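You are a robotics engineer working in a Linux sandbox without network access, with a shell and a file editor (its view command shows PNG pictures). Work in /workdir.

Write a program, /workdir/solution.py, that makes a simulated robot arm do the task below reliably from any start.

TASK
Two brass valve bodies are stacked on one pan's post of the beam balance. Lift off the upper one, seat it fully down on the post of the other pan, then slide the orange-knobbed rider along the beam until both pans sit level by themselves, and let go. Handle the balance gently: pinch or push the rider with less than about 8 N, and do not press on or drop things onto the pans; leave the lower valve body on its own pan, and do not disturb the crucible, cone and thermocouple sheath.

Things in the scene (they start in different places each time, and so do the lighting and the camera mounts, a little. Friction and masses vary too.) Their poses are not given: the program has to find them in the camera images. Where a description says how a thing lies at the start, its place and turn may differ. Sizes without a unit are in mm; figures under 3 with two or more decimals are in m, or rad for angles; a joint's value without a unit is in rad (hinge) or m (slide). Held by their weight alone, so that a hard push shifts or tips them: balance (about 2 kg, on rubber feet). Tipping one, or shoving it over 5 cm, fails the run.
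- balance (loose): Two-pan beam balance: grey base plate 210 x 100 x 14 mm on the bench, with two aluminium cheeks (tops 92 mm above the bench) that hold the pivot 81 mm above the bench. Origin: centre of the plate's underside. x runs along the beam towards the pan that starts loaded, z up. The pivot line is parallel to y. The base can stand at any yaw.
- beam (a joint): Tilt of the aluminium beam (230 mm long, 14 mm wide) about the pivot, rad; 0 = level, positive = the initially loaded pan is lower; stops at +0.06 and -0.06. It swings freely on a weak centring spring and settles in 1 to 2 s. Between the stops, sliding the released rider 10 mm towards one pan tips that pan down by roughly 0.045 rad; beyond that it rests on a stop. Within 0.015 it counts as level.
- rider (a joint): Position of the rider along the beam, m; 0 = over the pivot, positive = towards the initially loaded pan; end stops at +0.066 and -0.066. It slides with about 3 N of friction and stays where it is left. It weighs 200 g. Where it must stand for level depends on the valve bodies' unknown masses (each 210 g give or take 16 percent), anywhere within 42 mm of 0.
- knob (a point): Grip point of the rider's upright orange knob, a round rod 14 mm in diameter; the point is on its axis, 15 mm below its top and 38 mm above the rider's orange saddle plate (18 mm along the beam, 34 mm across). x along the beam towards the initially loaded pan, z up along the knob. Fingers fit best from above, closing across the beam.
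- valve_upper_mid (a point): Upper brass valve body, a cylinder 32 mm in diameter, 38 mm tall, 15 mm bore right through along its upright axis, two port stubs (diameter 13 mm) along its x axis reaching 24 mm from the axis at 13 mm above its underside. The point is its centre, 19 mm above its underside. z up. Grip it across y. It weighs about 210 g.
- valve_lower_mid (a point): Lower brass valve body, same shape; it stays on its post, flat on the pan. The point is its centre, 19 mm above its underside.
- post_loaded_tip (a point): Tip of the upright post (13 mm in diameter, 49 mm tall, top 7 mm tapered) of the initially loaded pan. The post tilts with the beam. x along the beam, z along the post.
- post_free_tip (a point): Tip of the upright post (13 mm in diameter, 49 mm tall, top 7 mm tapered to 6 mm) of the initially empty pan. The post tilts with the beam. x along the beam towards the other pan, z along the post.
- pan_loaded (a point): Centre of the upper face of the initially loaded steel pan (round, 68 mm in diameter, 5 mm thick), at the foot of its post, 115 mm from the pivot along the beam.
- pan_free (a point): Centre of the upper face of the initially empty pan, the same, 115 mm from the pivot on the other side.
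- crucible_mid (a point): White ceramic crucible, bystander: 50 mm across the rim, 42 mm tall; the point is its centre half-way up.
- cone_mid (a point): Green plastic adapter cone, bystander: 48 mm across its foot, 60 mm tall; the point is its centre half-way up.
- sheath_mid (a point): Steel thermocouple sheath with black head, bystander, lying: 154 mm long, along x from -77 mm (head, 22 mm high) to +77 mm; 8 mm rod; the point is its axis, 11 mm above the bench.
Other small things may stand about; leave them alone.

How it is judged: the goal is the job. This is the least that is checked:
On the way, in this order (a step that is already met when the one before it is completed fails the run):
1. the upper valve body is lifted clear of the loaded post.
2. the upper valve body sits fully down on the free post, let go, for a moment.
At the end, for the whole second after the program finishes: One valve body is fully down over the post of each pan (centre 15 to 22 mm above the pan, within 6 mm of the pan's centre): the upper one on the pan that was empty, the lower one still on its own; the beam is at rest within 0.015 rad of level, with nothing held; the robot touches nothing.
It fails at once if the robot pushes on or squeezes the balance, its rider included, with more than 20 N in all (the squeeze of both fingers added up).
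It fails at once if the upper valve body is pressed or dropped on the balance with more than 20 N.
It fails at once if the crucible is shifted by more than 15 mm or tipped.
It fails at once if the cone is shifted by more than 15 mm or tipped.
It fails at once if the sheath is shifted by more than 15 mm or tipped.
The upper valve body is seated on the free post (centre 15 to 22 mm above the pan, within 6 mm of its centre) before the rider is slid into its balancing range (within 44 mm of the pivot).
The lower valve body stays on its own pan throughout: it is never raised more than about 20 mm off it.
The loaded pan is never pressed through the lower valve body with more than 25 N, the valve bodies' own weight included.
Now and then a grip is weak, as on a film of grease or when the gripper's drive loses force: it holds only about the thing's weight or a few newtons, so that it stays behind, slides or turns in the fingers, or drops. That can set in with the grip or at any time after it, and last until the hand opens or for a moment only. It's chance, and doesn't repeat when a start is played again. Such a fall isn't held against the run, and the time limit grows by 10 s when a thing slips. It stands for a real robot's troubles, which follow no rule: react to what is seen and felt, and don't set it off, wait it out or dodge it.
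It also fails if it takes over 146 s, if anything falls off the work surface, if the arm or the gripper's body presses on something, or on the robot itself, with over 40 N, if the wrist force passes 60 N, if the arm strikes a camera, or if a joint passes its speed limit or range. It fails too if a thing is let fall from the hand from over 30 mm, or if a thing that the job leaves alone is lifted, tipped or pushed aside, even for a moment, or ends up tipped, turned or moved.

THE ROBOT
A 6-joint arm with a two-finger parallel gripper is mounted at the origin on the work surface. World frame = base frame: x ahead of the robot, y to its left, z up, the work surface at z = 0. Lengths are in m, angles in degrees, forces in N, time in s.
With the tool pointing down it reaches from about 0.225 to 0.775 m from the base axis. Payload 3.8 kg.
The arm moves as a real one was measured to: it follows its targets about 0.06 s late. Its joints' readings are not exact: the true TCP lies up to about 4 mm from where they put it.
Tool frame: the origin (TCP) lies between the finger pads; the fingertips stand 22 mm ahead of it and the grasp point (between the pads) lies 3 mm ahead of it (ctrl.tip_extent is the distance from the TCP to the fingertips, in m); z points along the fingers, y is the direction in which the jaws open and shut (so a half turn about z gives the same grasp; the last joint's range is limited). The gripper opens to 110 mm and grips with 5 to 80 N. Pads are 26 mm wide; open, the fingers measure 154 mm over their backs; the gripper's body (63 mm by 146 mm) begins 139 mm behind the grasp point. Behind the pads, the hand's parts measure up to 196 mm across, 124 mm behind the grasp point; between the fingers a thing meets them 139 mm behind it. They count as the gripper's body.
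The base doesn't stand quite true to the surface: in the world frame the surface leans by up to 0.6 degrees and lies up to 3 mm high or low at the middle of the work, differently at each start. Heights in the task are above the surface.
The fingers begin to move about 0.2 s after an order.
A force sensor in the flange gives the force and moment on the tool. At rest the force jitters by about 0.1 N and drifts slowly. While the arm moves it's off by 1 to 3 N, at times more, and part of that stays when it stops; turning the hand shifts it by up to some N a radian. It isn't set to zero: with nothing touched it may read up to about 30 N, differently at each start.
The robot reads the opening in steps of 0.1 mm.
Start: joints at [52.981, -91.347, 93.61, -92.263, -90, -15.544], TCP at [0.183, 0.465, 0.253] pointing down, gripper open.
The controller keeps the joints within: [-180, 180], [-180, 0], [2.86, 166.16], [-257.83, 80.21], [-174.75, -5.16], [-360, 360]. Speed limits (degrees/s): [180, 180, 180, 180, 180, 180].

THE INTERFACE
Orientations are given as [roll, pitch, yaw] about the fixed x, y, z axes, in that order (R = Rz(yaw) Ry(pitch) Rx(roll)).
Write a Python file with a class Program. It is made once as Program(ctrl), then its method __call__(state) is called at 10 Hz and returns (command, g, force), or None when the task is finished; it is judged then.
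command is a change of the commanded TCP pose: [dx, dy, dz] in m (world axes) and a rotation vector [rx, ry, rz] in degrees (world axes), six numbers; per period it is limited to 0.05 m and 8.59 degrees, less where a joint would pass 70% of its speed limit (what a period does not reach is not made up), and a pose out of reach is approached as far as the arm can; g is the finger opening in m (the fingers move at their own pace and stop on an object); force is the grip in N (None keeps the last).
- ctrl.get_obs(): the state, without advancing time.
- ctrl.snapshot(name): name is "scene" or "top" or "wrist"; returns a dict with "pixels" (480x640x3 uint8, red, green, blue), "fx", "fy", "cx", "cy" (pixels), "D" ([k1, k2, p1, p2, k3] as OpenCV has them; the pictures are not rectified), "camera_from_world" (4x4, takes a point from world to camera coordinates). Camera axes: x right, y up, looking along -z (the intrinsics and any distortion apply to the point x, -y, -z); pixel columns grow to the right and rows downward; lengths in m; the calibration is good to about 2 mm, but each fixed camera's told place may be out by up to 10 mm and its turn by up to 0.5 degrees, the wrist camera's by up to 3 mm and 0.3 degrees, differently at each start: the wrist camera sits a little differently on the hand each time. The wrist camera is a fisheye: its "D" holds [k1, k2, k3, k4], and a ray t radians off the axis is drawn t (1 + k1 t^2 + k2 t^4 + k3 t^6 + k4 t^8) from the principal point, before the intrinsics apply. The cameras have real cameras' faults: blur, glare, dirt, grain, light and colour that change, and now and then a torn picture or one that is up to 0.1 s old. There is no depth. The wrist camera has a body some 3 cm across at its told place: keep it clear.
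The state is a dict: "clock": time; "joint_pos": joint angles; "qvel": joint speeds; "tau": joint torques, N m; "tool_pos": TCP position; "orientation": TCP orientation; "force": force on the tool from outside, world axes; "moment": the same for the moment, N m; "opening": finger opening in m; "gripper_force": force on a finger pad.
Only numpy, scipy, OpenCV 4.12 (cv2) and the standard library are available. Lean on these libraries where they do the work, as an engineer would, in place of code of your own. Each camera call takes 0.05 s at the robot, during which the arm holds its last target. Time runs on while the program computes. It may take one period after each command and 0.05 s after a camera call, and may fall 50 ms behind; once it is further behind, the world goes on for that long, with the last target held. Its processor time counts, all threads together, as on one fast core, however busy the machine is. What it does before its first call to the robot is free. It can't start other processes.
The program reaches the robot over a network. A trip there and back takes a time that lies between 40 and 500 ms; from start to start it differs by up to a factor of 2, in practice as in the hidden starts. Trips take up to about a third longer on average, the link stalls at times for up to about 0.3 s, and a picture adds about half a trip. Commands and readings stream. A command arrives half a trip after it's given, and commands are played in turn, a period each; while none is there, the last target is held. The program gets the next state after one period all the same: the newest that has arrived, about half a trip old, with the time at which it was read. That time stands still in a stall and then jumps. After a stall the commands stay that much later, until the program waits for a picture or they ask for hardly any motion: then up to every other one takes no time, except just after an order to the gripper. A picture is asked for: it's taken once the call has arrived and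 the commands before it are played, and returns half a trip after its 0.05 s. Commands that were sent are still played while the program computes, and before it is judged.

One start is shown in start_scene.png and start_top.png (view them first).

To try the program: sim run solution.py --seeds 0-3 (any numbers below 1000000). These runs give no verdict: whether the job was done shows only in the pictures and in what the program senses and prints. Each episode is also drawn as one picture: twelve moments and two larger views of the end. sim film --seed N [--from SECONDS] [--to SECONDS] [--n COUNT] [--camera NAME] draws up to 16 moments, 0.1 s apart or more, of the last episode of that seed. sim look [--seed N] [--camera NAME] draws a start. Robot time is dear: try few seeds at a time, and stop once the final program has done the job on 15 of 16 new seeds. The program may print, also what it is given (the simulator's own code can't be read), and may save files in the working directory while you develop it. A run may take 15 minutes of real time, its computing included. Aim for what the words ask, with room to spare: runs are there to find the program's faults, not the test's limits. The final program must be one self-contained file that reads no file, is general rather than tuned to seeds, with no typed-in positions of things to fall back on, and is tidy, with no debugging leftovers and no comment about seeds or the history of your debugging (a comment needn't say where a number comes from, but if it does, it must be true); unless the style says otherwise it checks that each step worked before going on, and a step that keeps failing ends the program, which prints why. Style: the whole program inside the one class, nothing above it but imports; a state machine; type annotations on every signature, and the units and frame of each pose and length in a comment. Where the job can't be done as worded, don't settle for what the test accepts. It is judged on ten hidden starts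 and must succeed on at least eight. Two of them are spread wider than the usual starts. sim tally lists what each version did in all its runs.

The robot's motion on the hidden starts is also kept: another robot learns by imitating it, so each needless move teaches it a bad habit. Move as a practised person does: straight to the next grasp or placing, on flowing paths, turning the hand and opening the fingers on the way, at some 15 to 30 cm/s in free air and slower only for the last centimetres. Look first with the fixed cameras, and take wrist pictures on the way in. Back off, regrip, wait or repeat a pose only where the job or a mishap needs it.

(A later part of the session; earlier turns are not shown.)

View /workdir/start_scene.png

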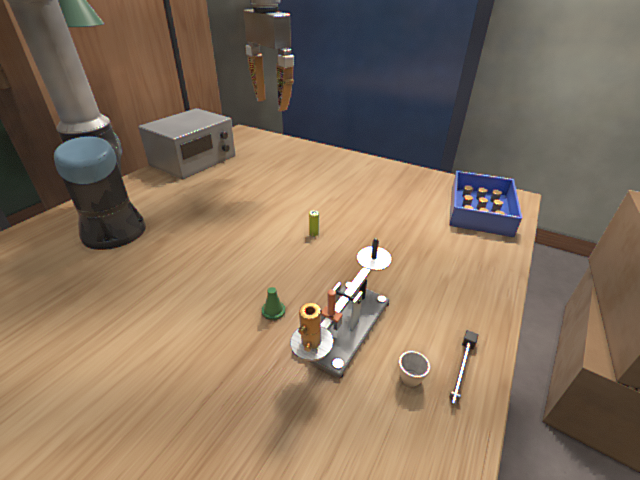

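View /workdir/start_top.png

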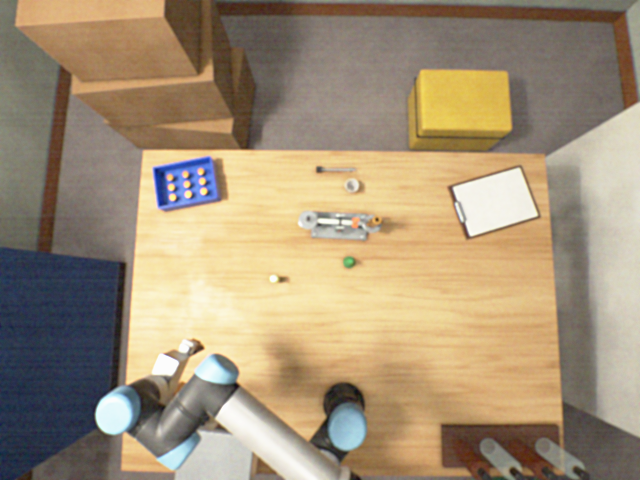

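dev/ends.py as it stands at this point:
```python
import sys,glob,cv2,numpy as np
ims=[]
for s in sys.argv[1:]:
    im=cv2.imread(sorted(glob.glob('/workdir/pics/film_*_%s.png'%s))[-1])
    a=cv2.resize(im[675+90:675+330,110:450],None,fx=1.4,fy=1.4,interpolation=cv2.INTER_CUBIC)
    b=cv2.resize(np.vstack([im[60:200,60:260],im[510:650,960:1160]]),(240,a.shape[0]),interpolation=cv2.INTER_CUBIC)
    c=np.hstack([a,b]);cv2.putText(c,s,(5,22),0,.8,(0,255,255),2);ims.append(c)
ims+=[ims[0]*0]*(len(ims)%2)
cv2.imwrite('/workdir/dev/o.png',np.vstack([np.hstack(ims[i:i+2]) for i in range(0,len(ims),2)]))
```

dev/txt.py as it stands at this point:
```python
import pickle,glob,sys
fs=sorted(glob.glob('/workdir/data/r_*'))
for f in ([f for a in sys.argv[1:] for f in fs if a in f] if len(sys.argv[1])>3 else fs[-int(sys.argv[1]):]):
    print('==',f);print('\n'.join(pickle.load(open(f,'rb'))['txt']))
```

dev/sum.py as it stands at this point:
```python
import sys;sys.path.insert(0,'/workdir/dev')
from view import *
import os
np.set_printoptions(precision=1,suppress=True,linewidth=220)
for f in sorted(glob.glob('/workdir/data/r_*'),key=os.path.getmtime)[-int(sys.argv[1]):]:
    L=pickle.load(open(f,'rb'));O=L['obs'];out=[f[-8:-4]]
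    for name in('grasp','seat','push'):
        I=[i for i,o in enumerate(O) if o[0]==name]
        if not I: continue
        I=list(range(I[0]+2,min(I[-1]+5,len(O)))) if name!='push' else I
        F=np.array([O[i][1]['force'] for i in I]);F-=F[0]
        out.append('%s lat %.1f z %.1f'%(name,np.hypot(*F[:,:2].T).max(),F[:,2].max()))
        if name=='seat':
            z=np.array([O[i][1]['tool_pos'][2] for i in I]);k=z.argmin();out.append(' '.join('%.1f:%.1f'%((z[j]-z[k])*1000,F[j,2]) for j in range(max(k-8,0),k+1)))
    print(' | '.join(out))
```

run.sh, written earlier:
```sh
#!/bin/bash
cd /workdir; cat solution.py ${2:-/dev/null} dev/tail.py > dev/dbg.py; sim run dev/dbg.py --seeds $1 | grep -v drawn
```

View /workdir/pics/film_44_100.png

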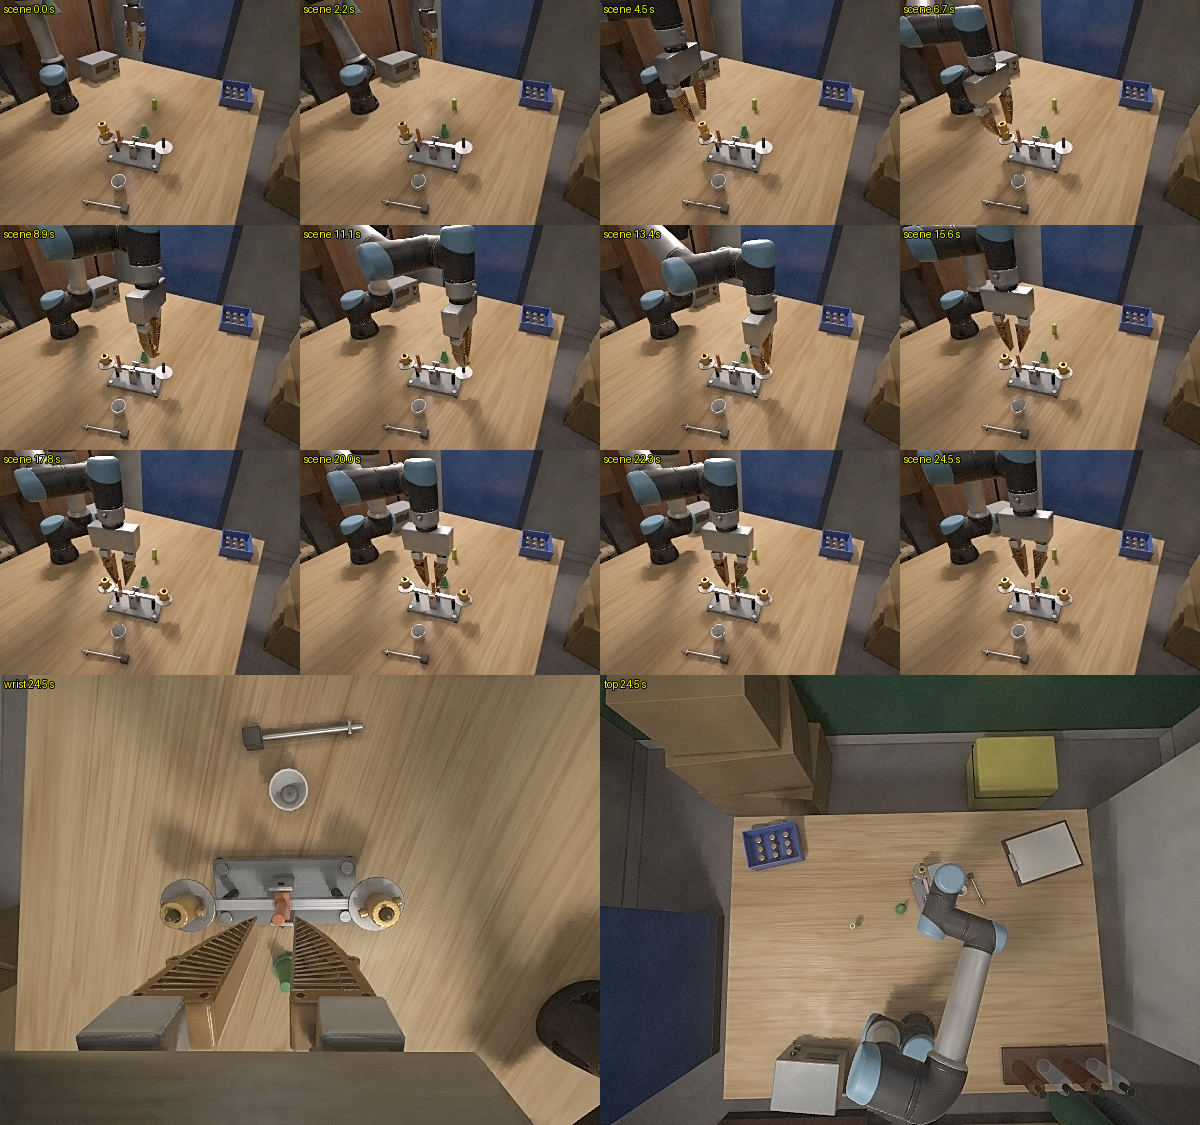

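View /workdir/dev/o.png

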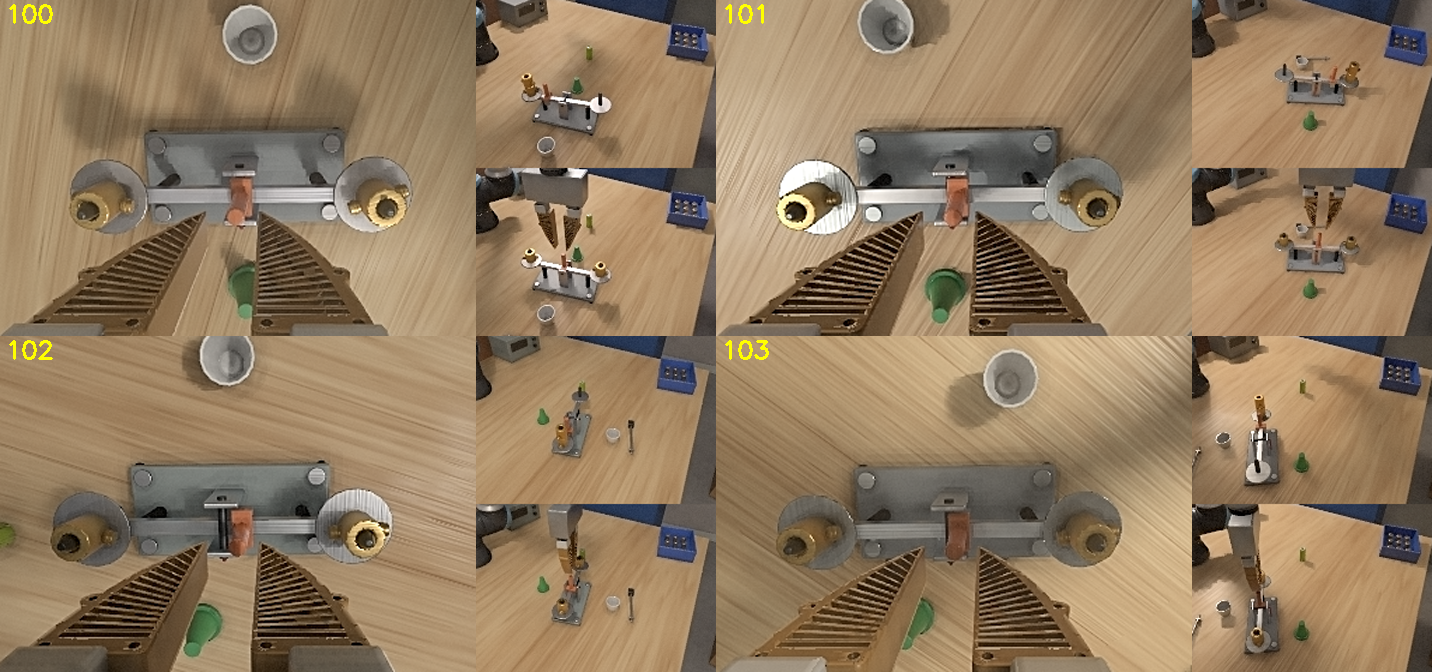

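```bash
cd /workdir && sim run solution.py --seeds 104-109 | grep -v drawn; python3 dev/ends.py 104 105 106 107 108 109
```

View /workdir/dev/o.png

```text
seed 104: ran (28.02 s, 0.63 s of it while the program computed)
  peaks (forces smoothed over 0.04 s; joint_speed as a share of its limit): {'wrist_N': 4.57, 'joint_speed': 0.36}
  printed:
    done: the valve body is moved and the beam's tilt is -0.0004 rad
seed 105: ran (32.31 s, 0.68 s of it while the program computed)
  peaks (forces smoothed over 0.04 s; joint_speed as a share of its limit): {'wrist_N': 4.47, 'joint_speed': 0.41}
  printed:
    done: the valve body is moved and the beam's tilt is 0.0026 rad
seed 106: ran (33.99 s, 0.78 s of it while the program computed)
  peaks (forces smoothed over 0.04 s; joint_speed as a share of its limit): {'wrist_N': 4.87, 'joint_speed': 0.41}
  printed:
    done: the valve body is moved and the beam's tilt is -0.0015 rad
seed 107: ran (24.5 s, 0.57 s of it while the program computed)
  peaks (forces smoothed over 0.04 s; joint_speed as a share of its limit): {'wrist_N': 4.72, 'joint_speed': 0.49}
  printed:
    done: the valve body is moved and the beam's tilt is -0.0004 rad
seed 108: ran (30.95 s, 0.55 s of it while the program computed)
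  peaks (forces smoothed over 0.04 s; joint_speed as a share of its limit): {'wrist_N': 7.93, 'joint_speed': 0.45}
  printed:
    done: the valve body is moved and the beam's tilt is -0.0003 rad
seed 109: ran (29.92 s, 0.61 s of it while the program computed)
  peaks (forces smoothed over 0.04 s; joint_speed as a share of its limit): {'wrist_N': 4.8, 'joint_speed': 0.35}
  printed:
    done: the valve body is moved and the beam's tilt is 0.0052 rad
6 run
```

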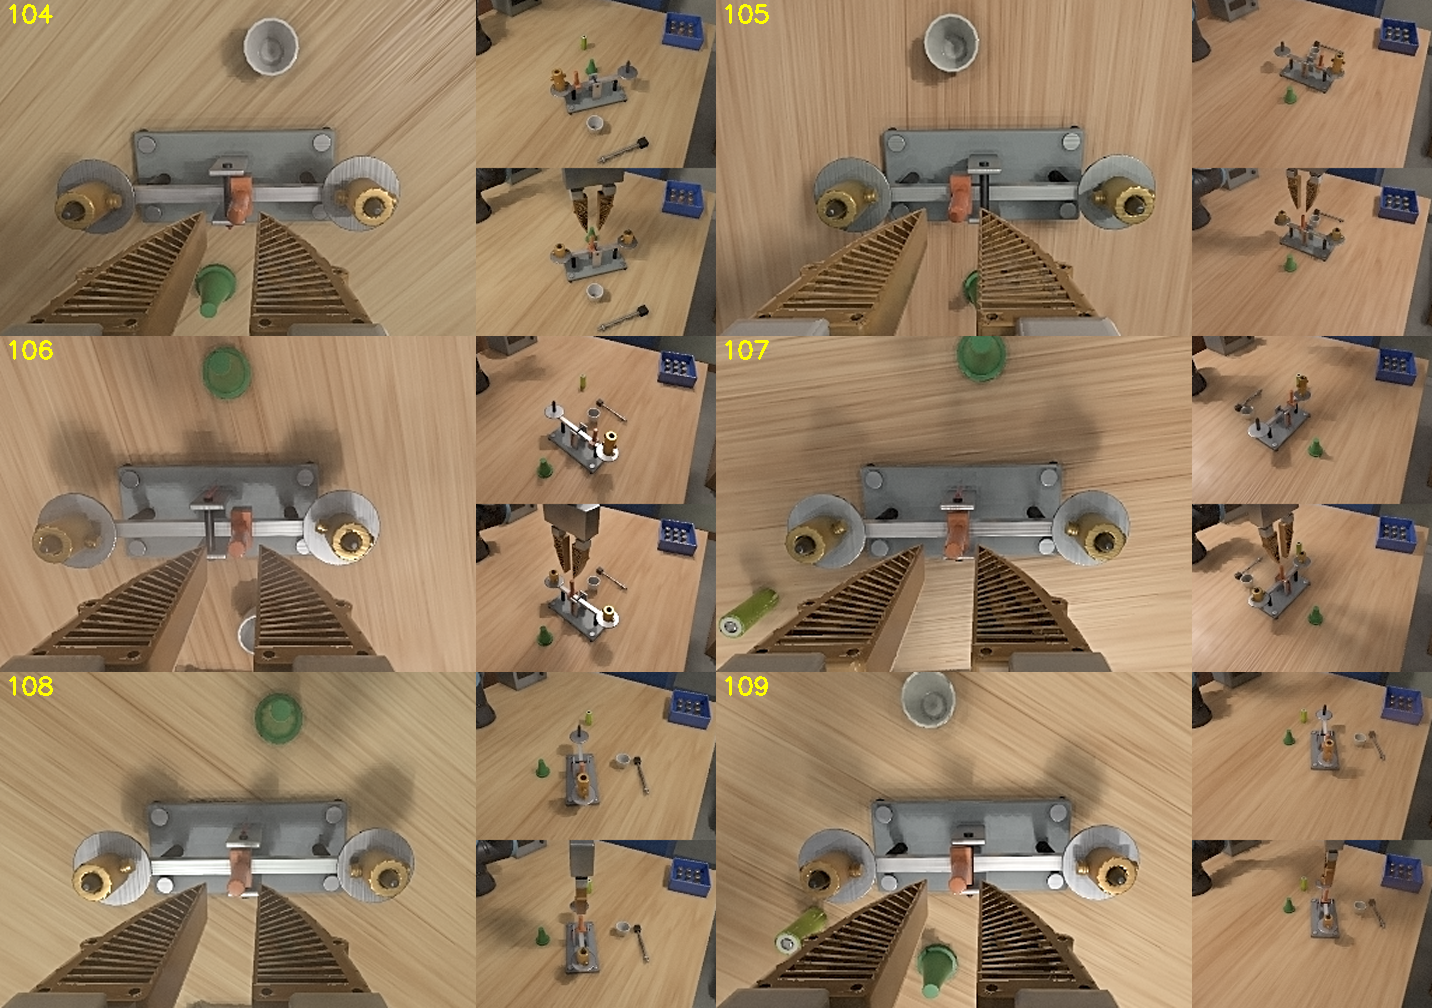

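```bash
cd /workdir && sim run solution.py --seeds 110-115 | grep -v drawn; python3 dev/ends.py 110 111 112 113 114 115; cp pics/film_*_108.png dev/f108.png;  dev/run.sh 108; python3 dev/txt.py 1; python3 dev/sum.py 1
```

View /workdir/dev/o.png

View /workdir/dev/f108.png

```text
seed 110: ran (23.81 s, 0.68 s of it while the program computed)
  peaks (forces smoothed over 0.04 s; joint_speed as a share of its limit): {'wrist_N': 4.59, 'joint_speed': 0.45}
  printed:
    done: the valve body is moved and the beam's tilt is -0.0045 rad
seed 111: ran (42.09 s, 0.77 s of it while the program computed)
  peaks (forces smoothed over 0.04 s; joint_speed as a share of its limit): {'wrist_N': 5.68, 'joint_speed': 0.31}
  printed:
    done: the valve body is moved and the beam's tilt is 0.0031 rad
seed 112: ran (33.19 s, 0.72 s of it while the program computed)
  peaks (forces smoothed over 0.04 s; joint_speed as a share of its limit): {'wrist_N': 4.61, 'joint_speed': 0.44}
  printed:
    done: the valve body is moved and the beam's tilt is -0.0014 rad
seed 113: ran (32.53 s, 0.68 s of it while the program computed)
  peaks (forces smoothed over 0.04 s; joint_speed as a share of its limit): {'wrist_N': 4.7, 'joint_speed': 0.35}
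  printed:
    done: the valve body is moved and the beam's tilt is 0.0035 rad
seed 114: ran (32.26 s, 0.62 s of it while the program computed)
  peaks (forces smoothed over 0.04 s; joint_speed as a share of its limit): {'wrist_N': 4.35, 'joint_speed': 0.5}
  printed:
    done: the valve body is moved and the beam's tilt is 0.0009 rad
seed 115: ran (23.91 s, 0.52 s of it while the program computed)
  peaks (forces smoothed over 0.04 s; joint_speed as a share of its limit): {'wrist_N': 4.58, 'joint_speed': 0.47}
  printed:
    done: the valve body is moved and the beam's tilt is -0.0008 rad
6 run
seed 108: ran (30.32 s, 0.62 s of it while the program computed)
  peaks (forces smoothed over 0.04 s; joint_speed as a share of its limit): {'wrist_N': 4.64, 'joint_speed': 0.45}
  printed:
    done: the valve body is moved and the beam's tilt is -0.0004 rad
    data/r_222911_af2f.pkl locate approach grasp carry aim seat inspect push read push read leave | tilt -0.0004 
1 run
== /workdir/data/r_222911_af2f.pkl
0.0 LOCATE op 110.6 gf 0.0 
0.0 APPROACH op 110.6 gf 0.0 
   5.1 mx=-2.4 my=-0.3 mz=-2.4 | lef 0.61 rig 0.81
   5.1 x=590.2 y=-23.3 z=0.8 roll=4.1 pitch=3.0 yaw=5355.6 | bas 0.82 bea 0.94 loa 0.81 fre 0.00 rid 0.78 low 0.51 upp 0.74
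   5.1 x=590.2 y=-23.3 z=1.0 roll=3.5 pitch=-0.4 yaw=5356.3 rider=55.7 lx=-0.3 ly=-0.3 ux=0.3 uy=-0.2 uyaw=31.9 | bas 0.81 bea 0.94 loa 0.85 fre 0.00 rid 0.81 low 0.66 upp 0.75 stu 0.40
5.1 GRASP op 70.0 gf 0.0 
7.3 CARRY op 29.9 gf 8.0 
9.2 AIM op 28.9 gf 20.0 
   9.9 x=590.2 y=-23.3 z=1.2 roll=3.2 pitch=-1.2 yaw=5356.9 | bas 0.72 bea 0.79 loa 0.00 fre 0.81 rid 0.58 low 0.00
   9.9 uy=0.4 upitch=-0.1 uz=-10.9 | upp 0.63 stu 0.35
   9.9 uy=0.3 upitch=-5.4 ux=0.1 uz=-10.5 | upp 0.64 stu 0.40
9.9 SEAT op 29.9 gf 8.0 
13.0 INSPECT op 29.9 gf 8.0 
   16.0 x=589.9 y=-23.2 z=0.4 roll=4.7 pitch=1.4 yaw=5357.3 tilt=59.3 rider=55.4 | bas 0.74 bea 0.93 loa 0.70 fre 0.86 rid 0.77 low 0.63 upp 0.82
   16.0 ux=-0.3 uy=0.2 uz=-1.8 | upp 0.86
16.0 PUSH op 34.0 gf 0.0 target 0.0
20.1 READ op 34.0 gf 0.0 
   20.9 x=590.0 y=-23.2 z=0.6 roll=4.1 pitch=-0.1 yaw=5356.9 tilt=-26.3 rider=0.0 | bas 0.76 bea 0.91 loa 0.74 fre 0.82 rid 0.66 low 0.73 upp 0.78
   21.7 x=589.9 y=-23.2 z=0.7 roll=4.4 pitch=-0.6 yaw=5356.7 tilt=-19.0 rider=0.1 | bas 0.75 bea 0.91 loa 0.74 fre 0.79 rid 0.65 low 0.69 upp 0.70
   22.5 x=590.0 y=-23.2 z=0.6 roll=4.7 pitch=-0.2 yaw=5357.1 tilt=-15.0 rider=0.0 | bas 0.73 bea 0.92 loa 0.77 fre 0.77 rid 0.69 low 0.69 upp 0.72
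   23.2 x=590.0 y=-23.2 z=0.6 roll=4.5 pitch=-0.1 yaw=5357.2 tilt=-14.2 rider=0.0 | bas 0.73 bea 0.92 loa 0.77 fre 0.82 rid 0.68 low 0.72 upp 0.68
23.2 PUSH op 34.0 gf 0.0 target 2.9
25.4 READ op 34.0 gf 0.0 
   26.3 x=589.9 y=-23.1 z=0.6 roll=4.5 pitch=0.1 yaw=5357.0 tilt=11.3 rider=2.8 | bas 0.78 bea 0.92 loa 0.82 fre 0.81 rid 0.69 low 0.68 upp 0.70
   27.1 x=590.0 y=-23.1 z=0.6 roll=4.6 pitch=0.2 yaw=5357.0 tilt=3.0 rider=2.7 | bas 0.77 bea 0.92 loa 0.79 fre 0.84 rid 0.69 low 0.66 upp 0.70
   27.9 x=590.0 y=-23.1 z=0.6 roll=4.4 pitch=0.0 yaw=5357.0 tilt=-0.4 rider=2.8 | bas 0.77 bea 0.92 loa 0.77 fre 0.84 rid 0.68 low 0.68 upp 0.71
27.9 LEAVE op 34.0 gf 0.0 
END done: the valve body is moved and the beam's tilt is -0.0004 rad 28.5
af2f | grasp lat 2.1 z 1.4 | seat lat 1.1 z 4.4 | 22.1:0.9 17.0:0.5 13.2:0.4 10.1:0.8 7.9:0.3 4.5:0.1 1.0:4.4 0.2:3.7 0.0:3.8 | push lat 6.1 z 4.2
```

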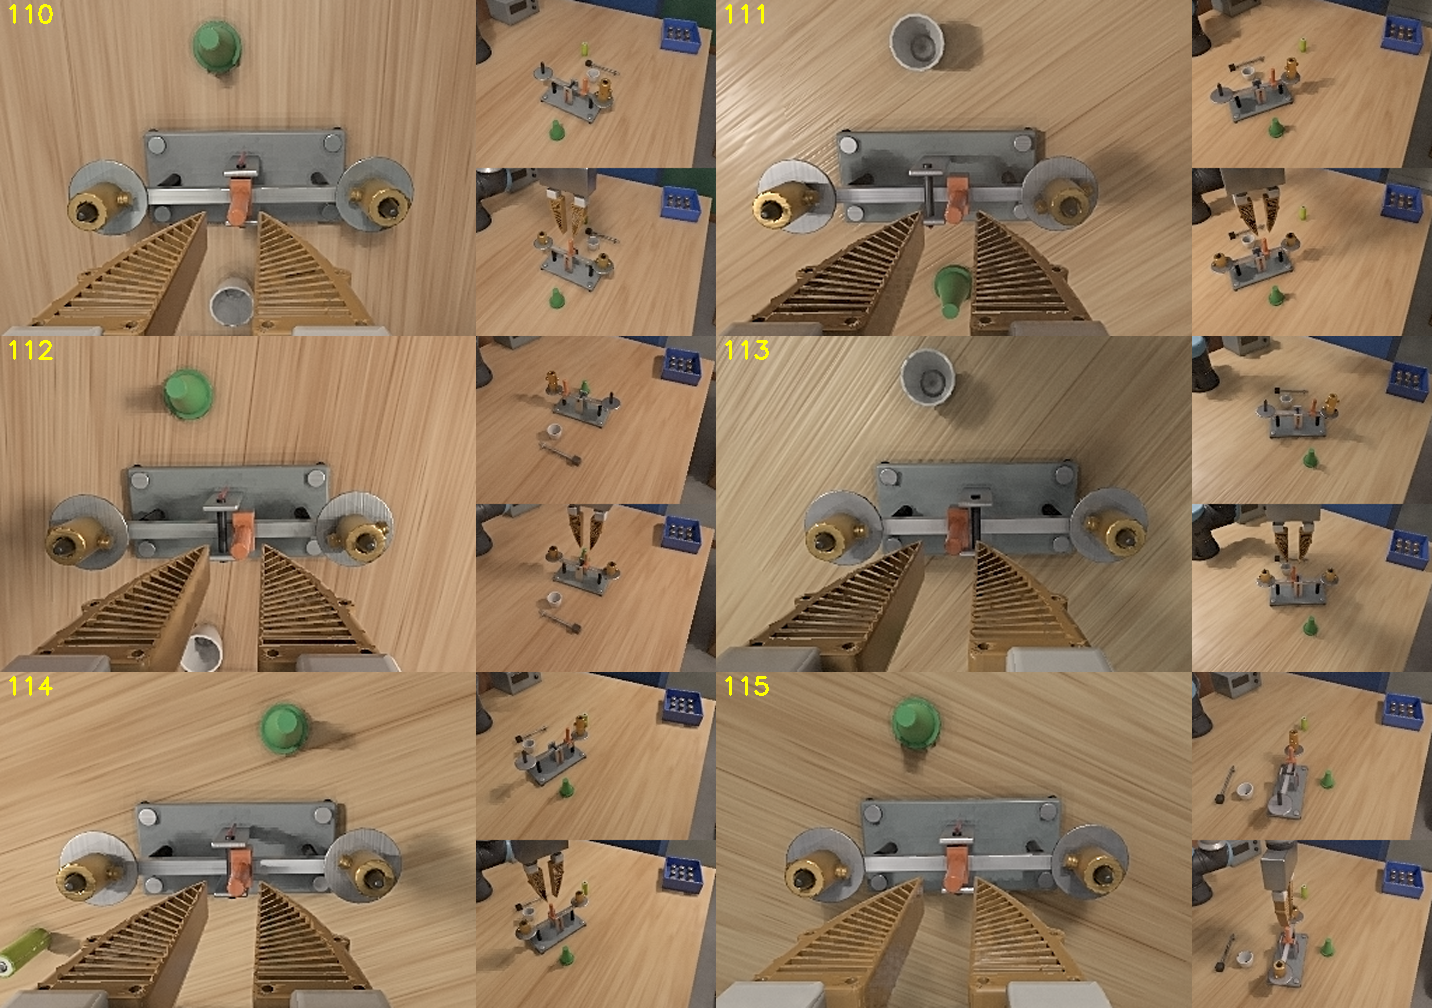

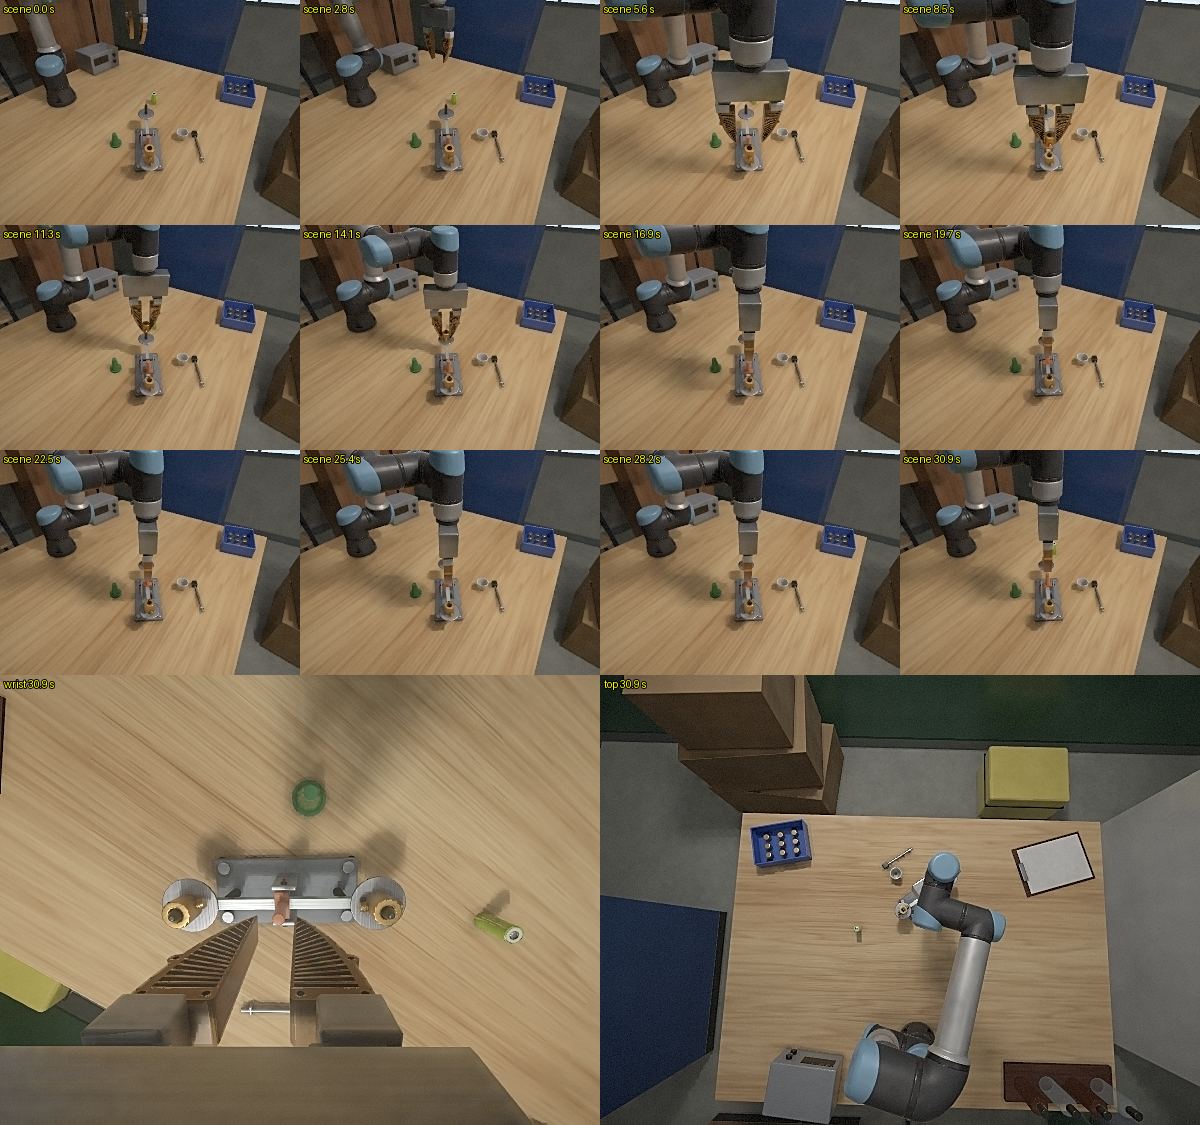

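```bash
cd /workdir && sim tally | tail -12; grep -n -i "seed\|debug\|open(" solution.py; python3 - <<'EOF'
import ast
t=ast.parse(open('/workdir/solution.py').read())
print([type(n).__name__ for n in t.body])
for n in ast.walk(t):
    if isinstance(n,ast.FunctionDef):
        if n.returns is None or any(a.annotation is None and a.arg!='self' for a in n.args.args): print('unannotated',n.name)
EOF
ls pics/*_111.png; cp pics/film_*_111.png dev/o.png
```

View /workdir/dev/o.png

```text
version 8, dev/dbg.py: 3 runs, on seeds 31-33; peak wrist force 6 N, highest fall 66 mm, largest shift of a thing to be left alone 87 mm
version 9, dev/dbg.py: 1 runs, on seeds 34; peak wrist force 5 N, highest fall 22 mm, largest shift of a thing to be left alone 0 mm
version 10, dev/dbg.py: 1 runs, on seeds 35; peak wrist force 5 N, highest fall 0 mm, largest shift of a thing to be left alone 0 mm
version 11, dev/dbg.py: 3 runs, on seeds 36-38; peak wrist force 46 N, highest fall 4 mm, largest shift of a thing to be left alone 30 mm
version 12, dev/dbg.py: 2 runs, on seeds 39-40; peak wrist force 9 N, highest fall 4 mm, largest shift of a thing to be left alone 0 mm
version 13, dev/dbg.py: 1 runs, on seeds 41; peak wrist force 5 N, highest fall 0 mm, largest shift of a thing to be left alone 0 mm
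version 14, dev/dbg.py: 1 runs, on seeds 31; peak wrist force 6 N, highest fall 58 mm, largest shift of a thing to be left alone 0 mm
version 15, dev/dbg.py: 1 runs, on seeds 31; peak wrist force 6 N, highest fall 57 mm, largest shift of a thing to be left alone 0 mm
version 16, dev/dbg.py: 1 runs, on seeds 31; peak wrist force 6 N, highest fall 57 mm, largest shift of a thing to be left alone 0 mm
version 17, dev/dbg.py: 1 runs, on seeds 31; peak wrist force 9 N, highest fall 57 mm, largest shift of a thing to be left alone 0 mm
version 18, solution.py as it stands: 16 runs, on seeds 100-115; peak wrist force 8 N, highest fall 0 mm, largest shift of a thing to be left alone 0 mm
version 19, dev/dbg.py: 1 runs, on seeds 108; peak wrist force 5 N, highest fall 0 mm, largest shift of a thing to be left alone 0 mm
['ImportFrom', 'ImportFrom', 'ImportFrom', 'Import', 'Import', 'ImportFrom', 'ImportFrom', 'ImportFrom', 'ClassDef']
pics/film_56_111.png
```

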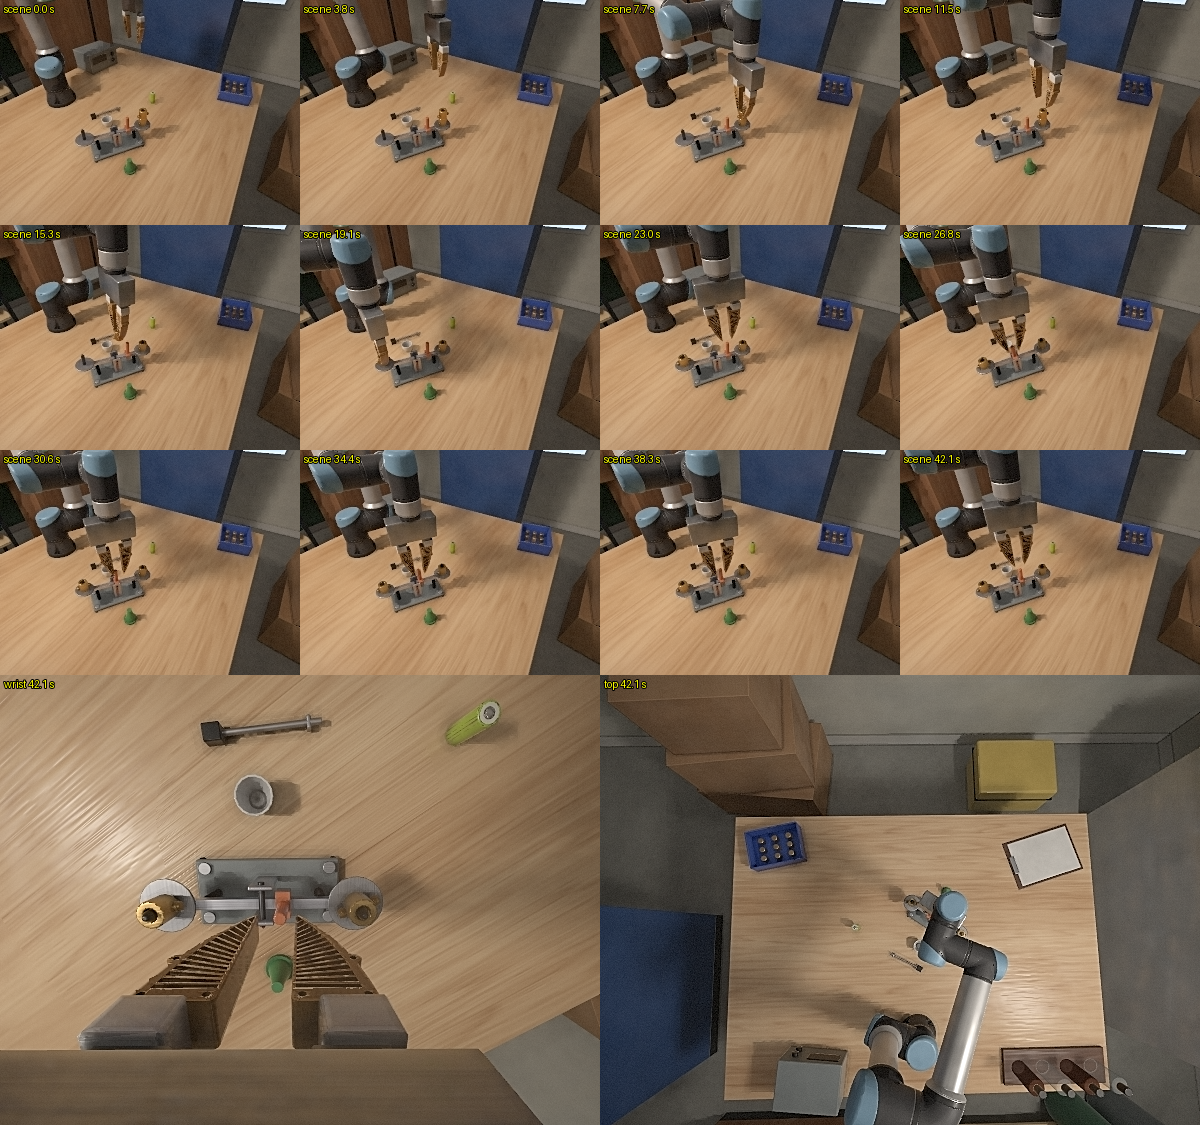

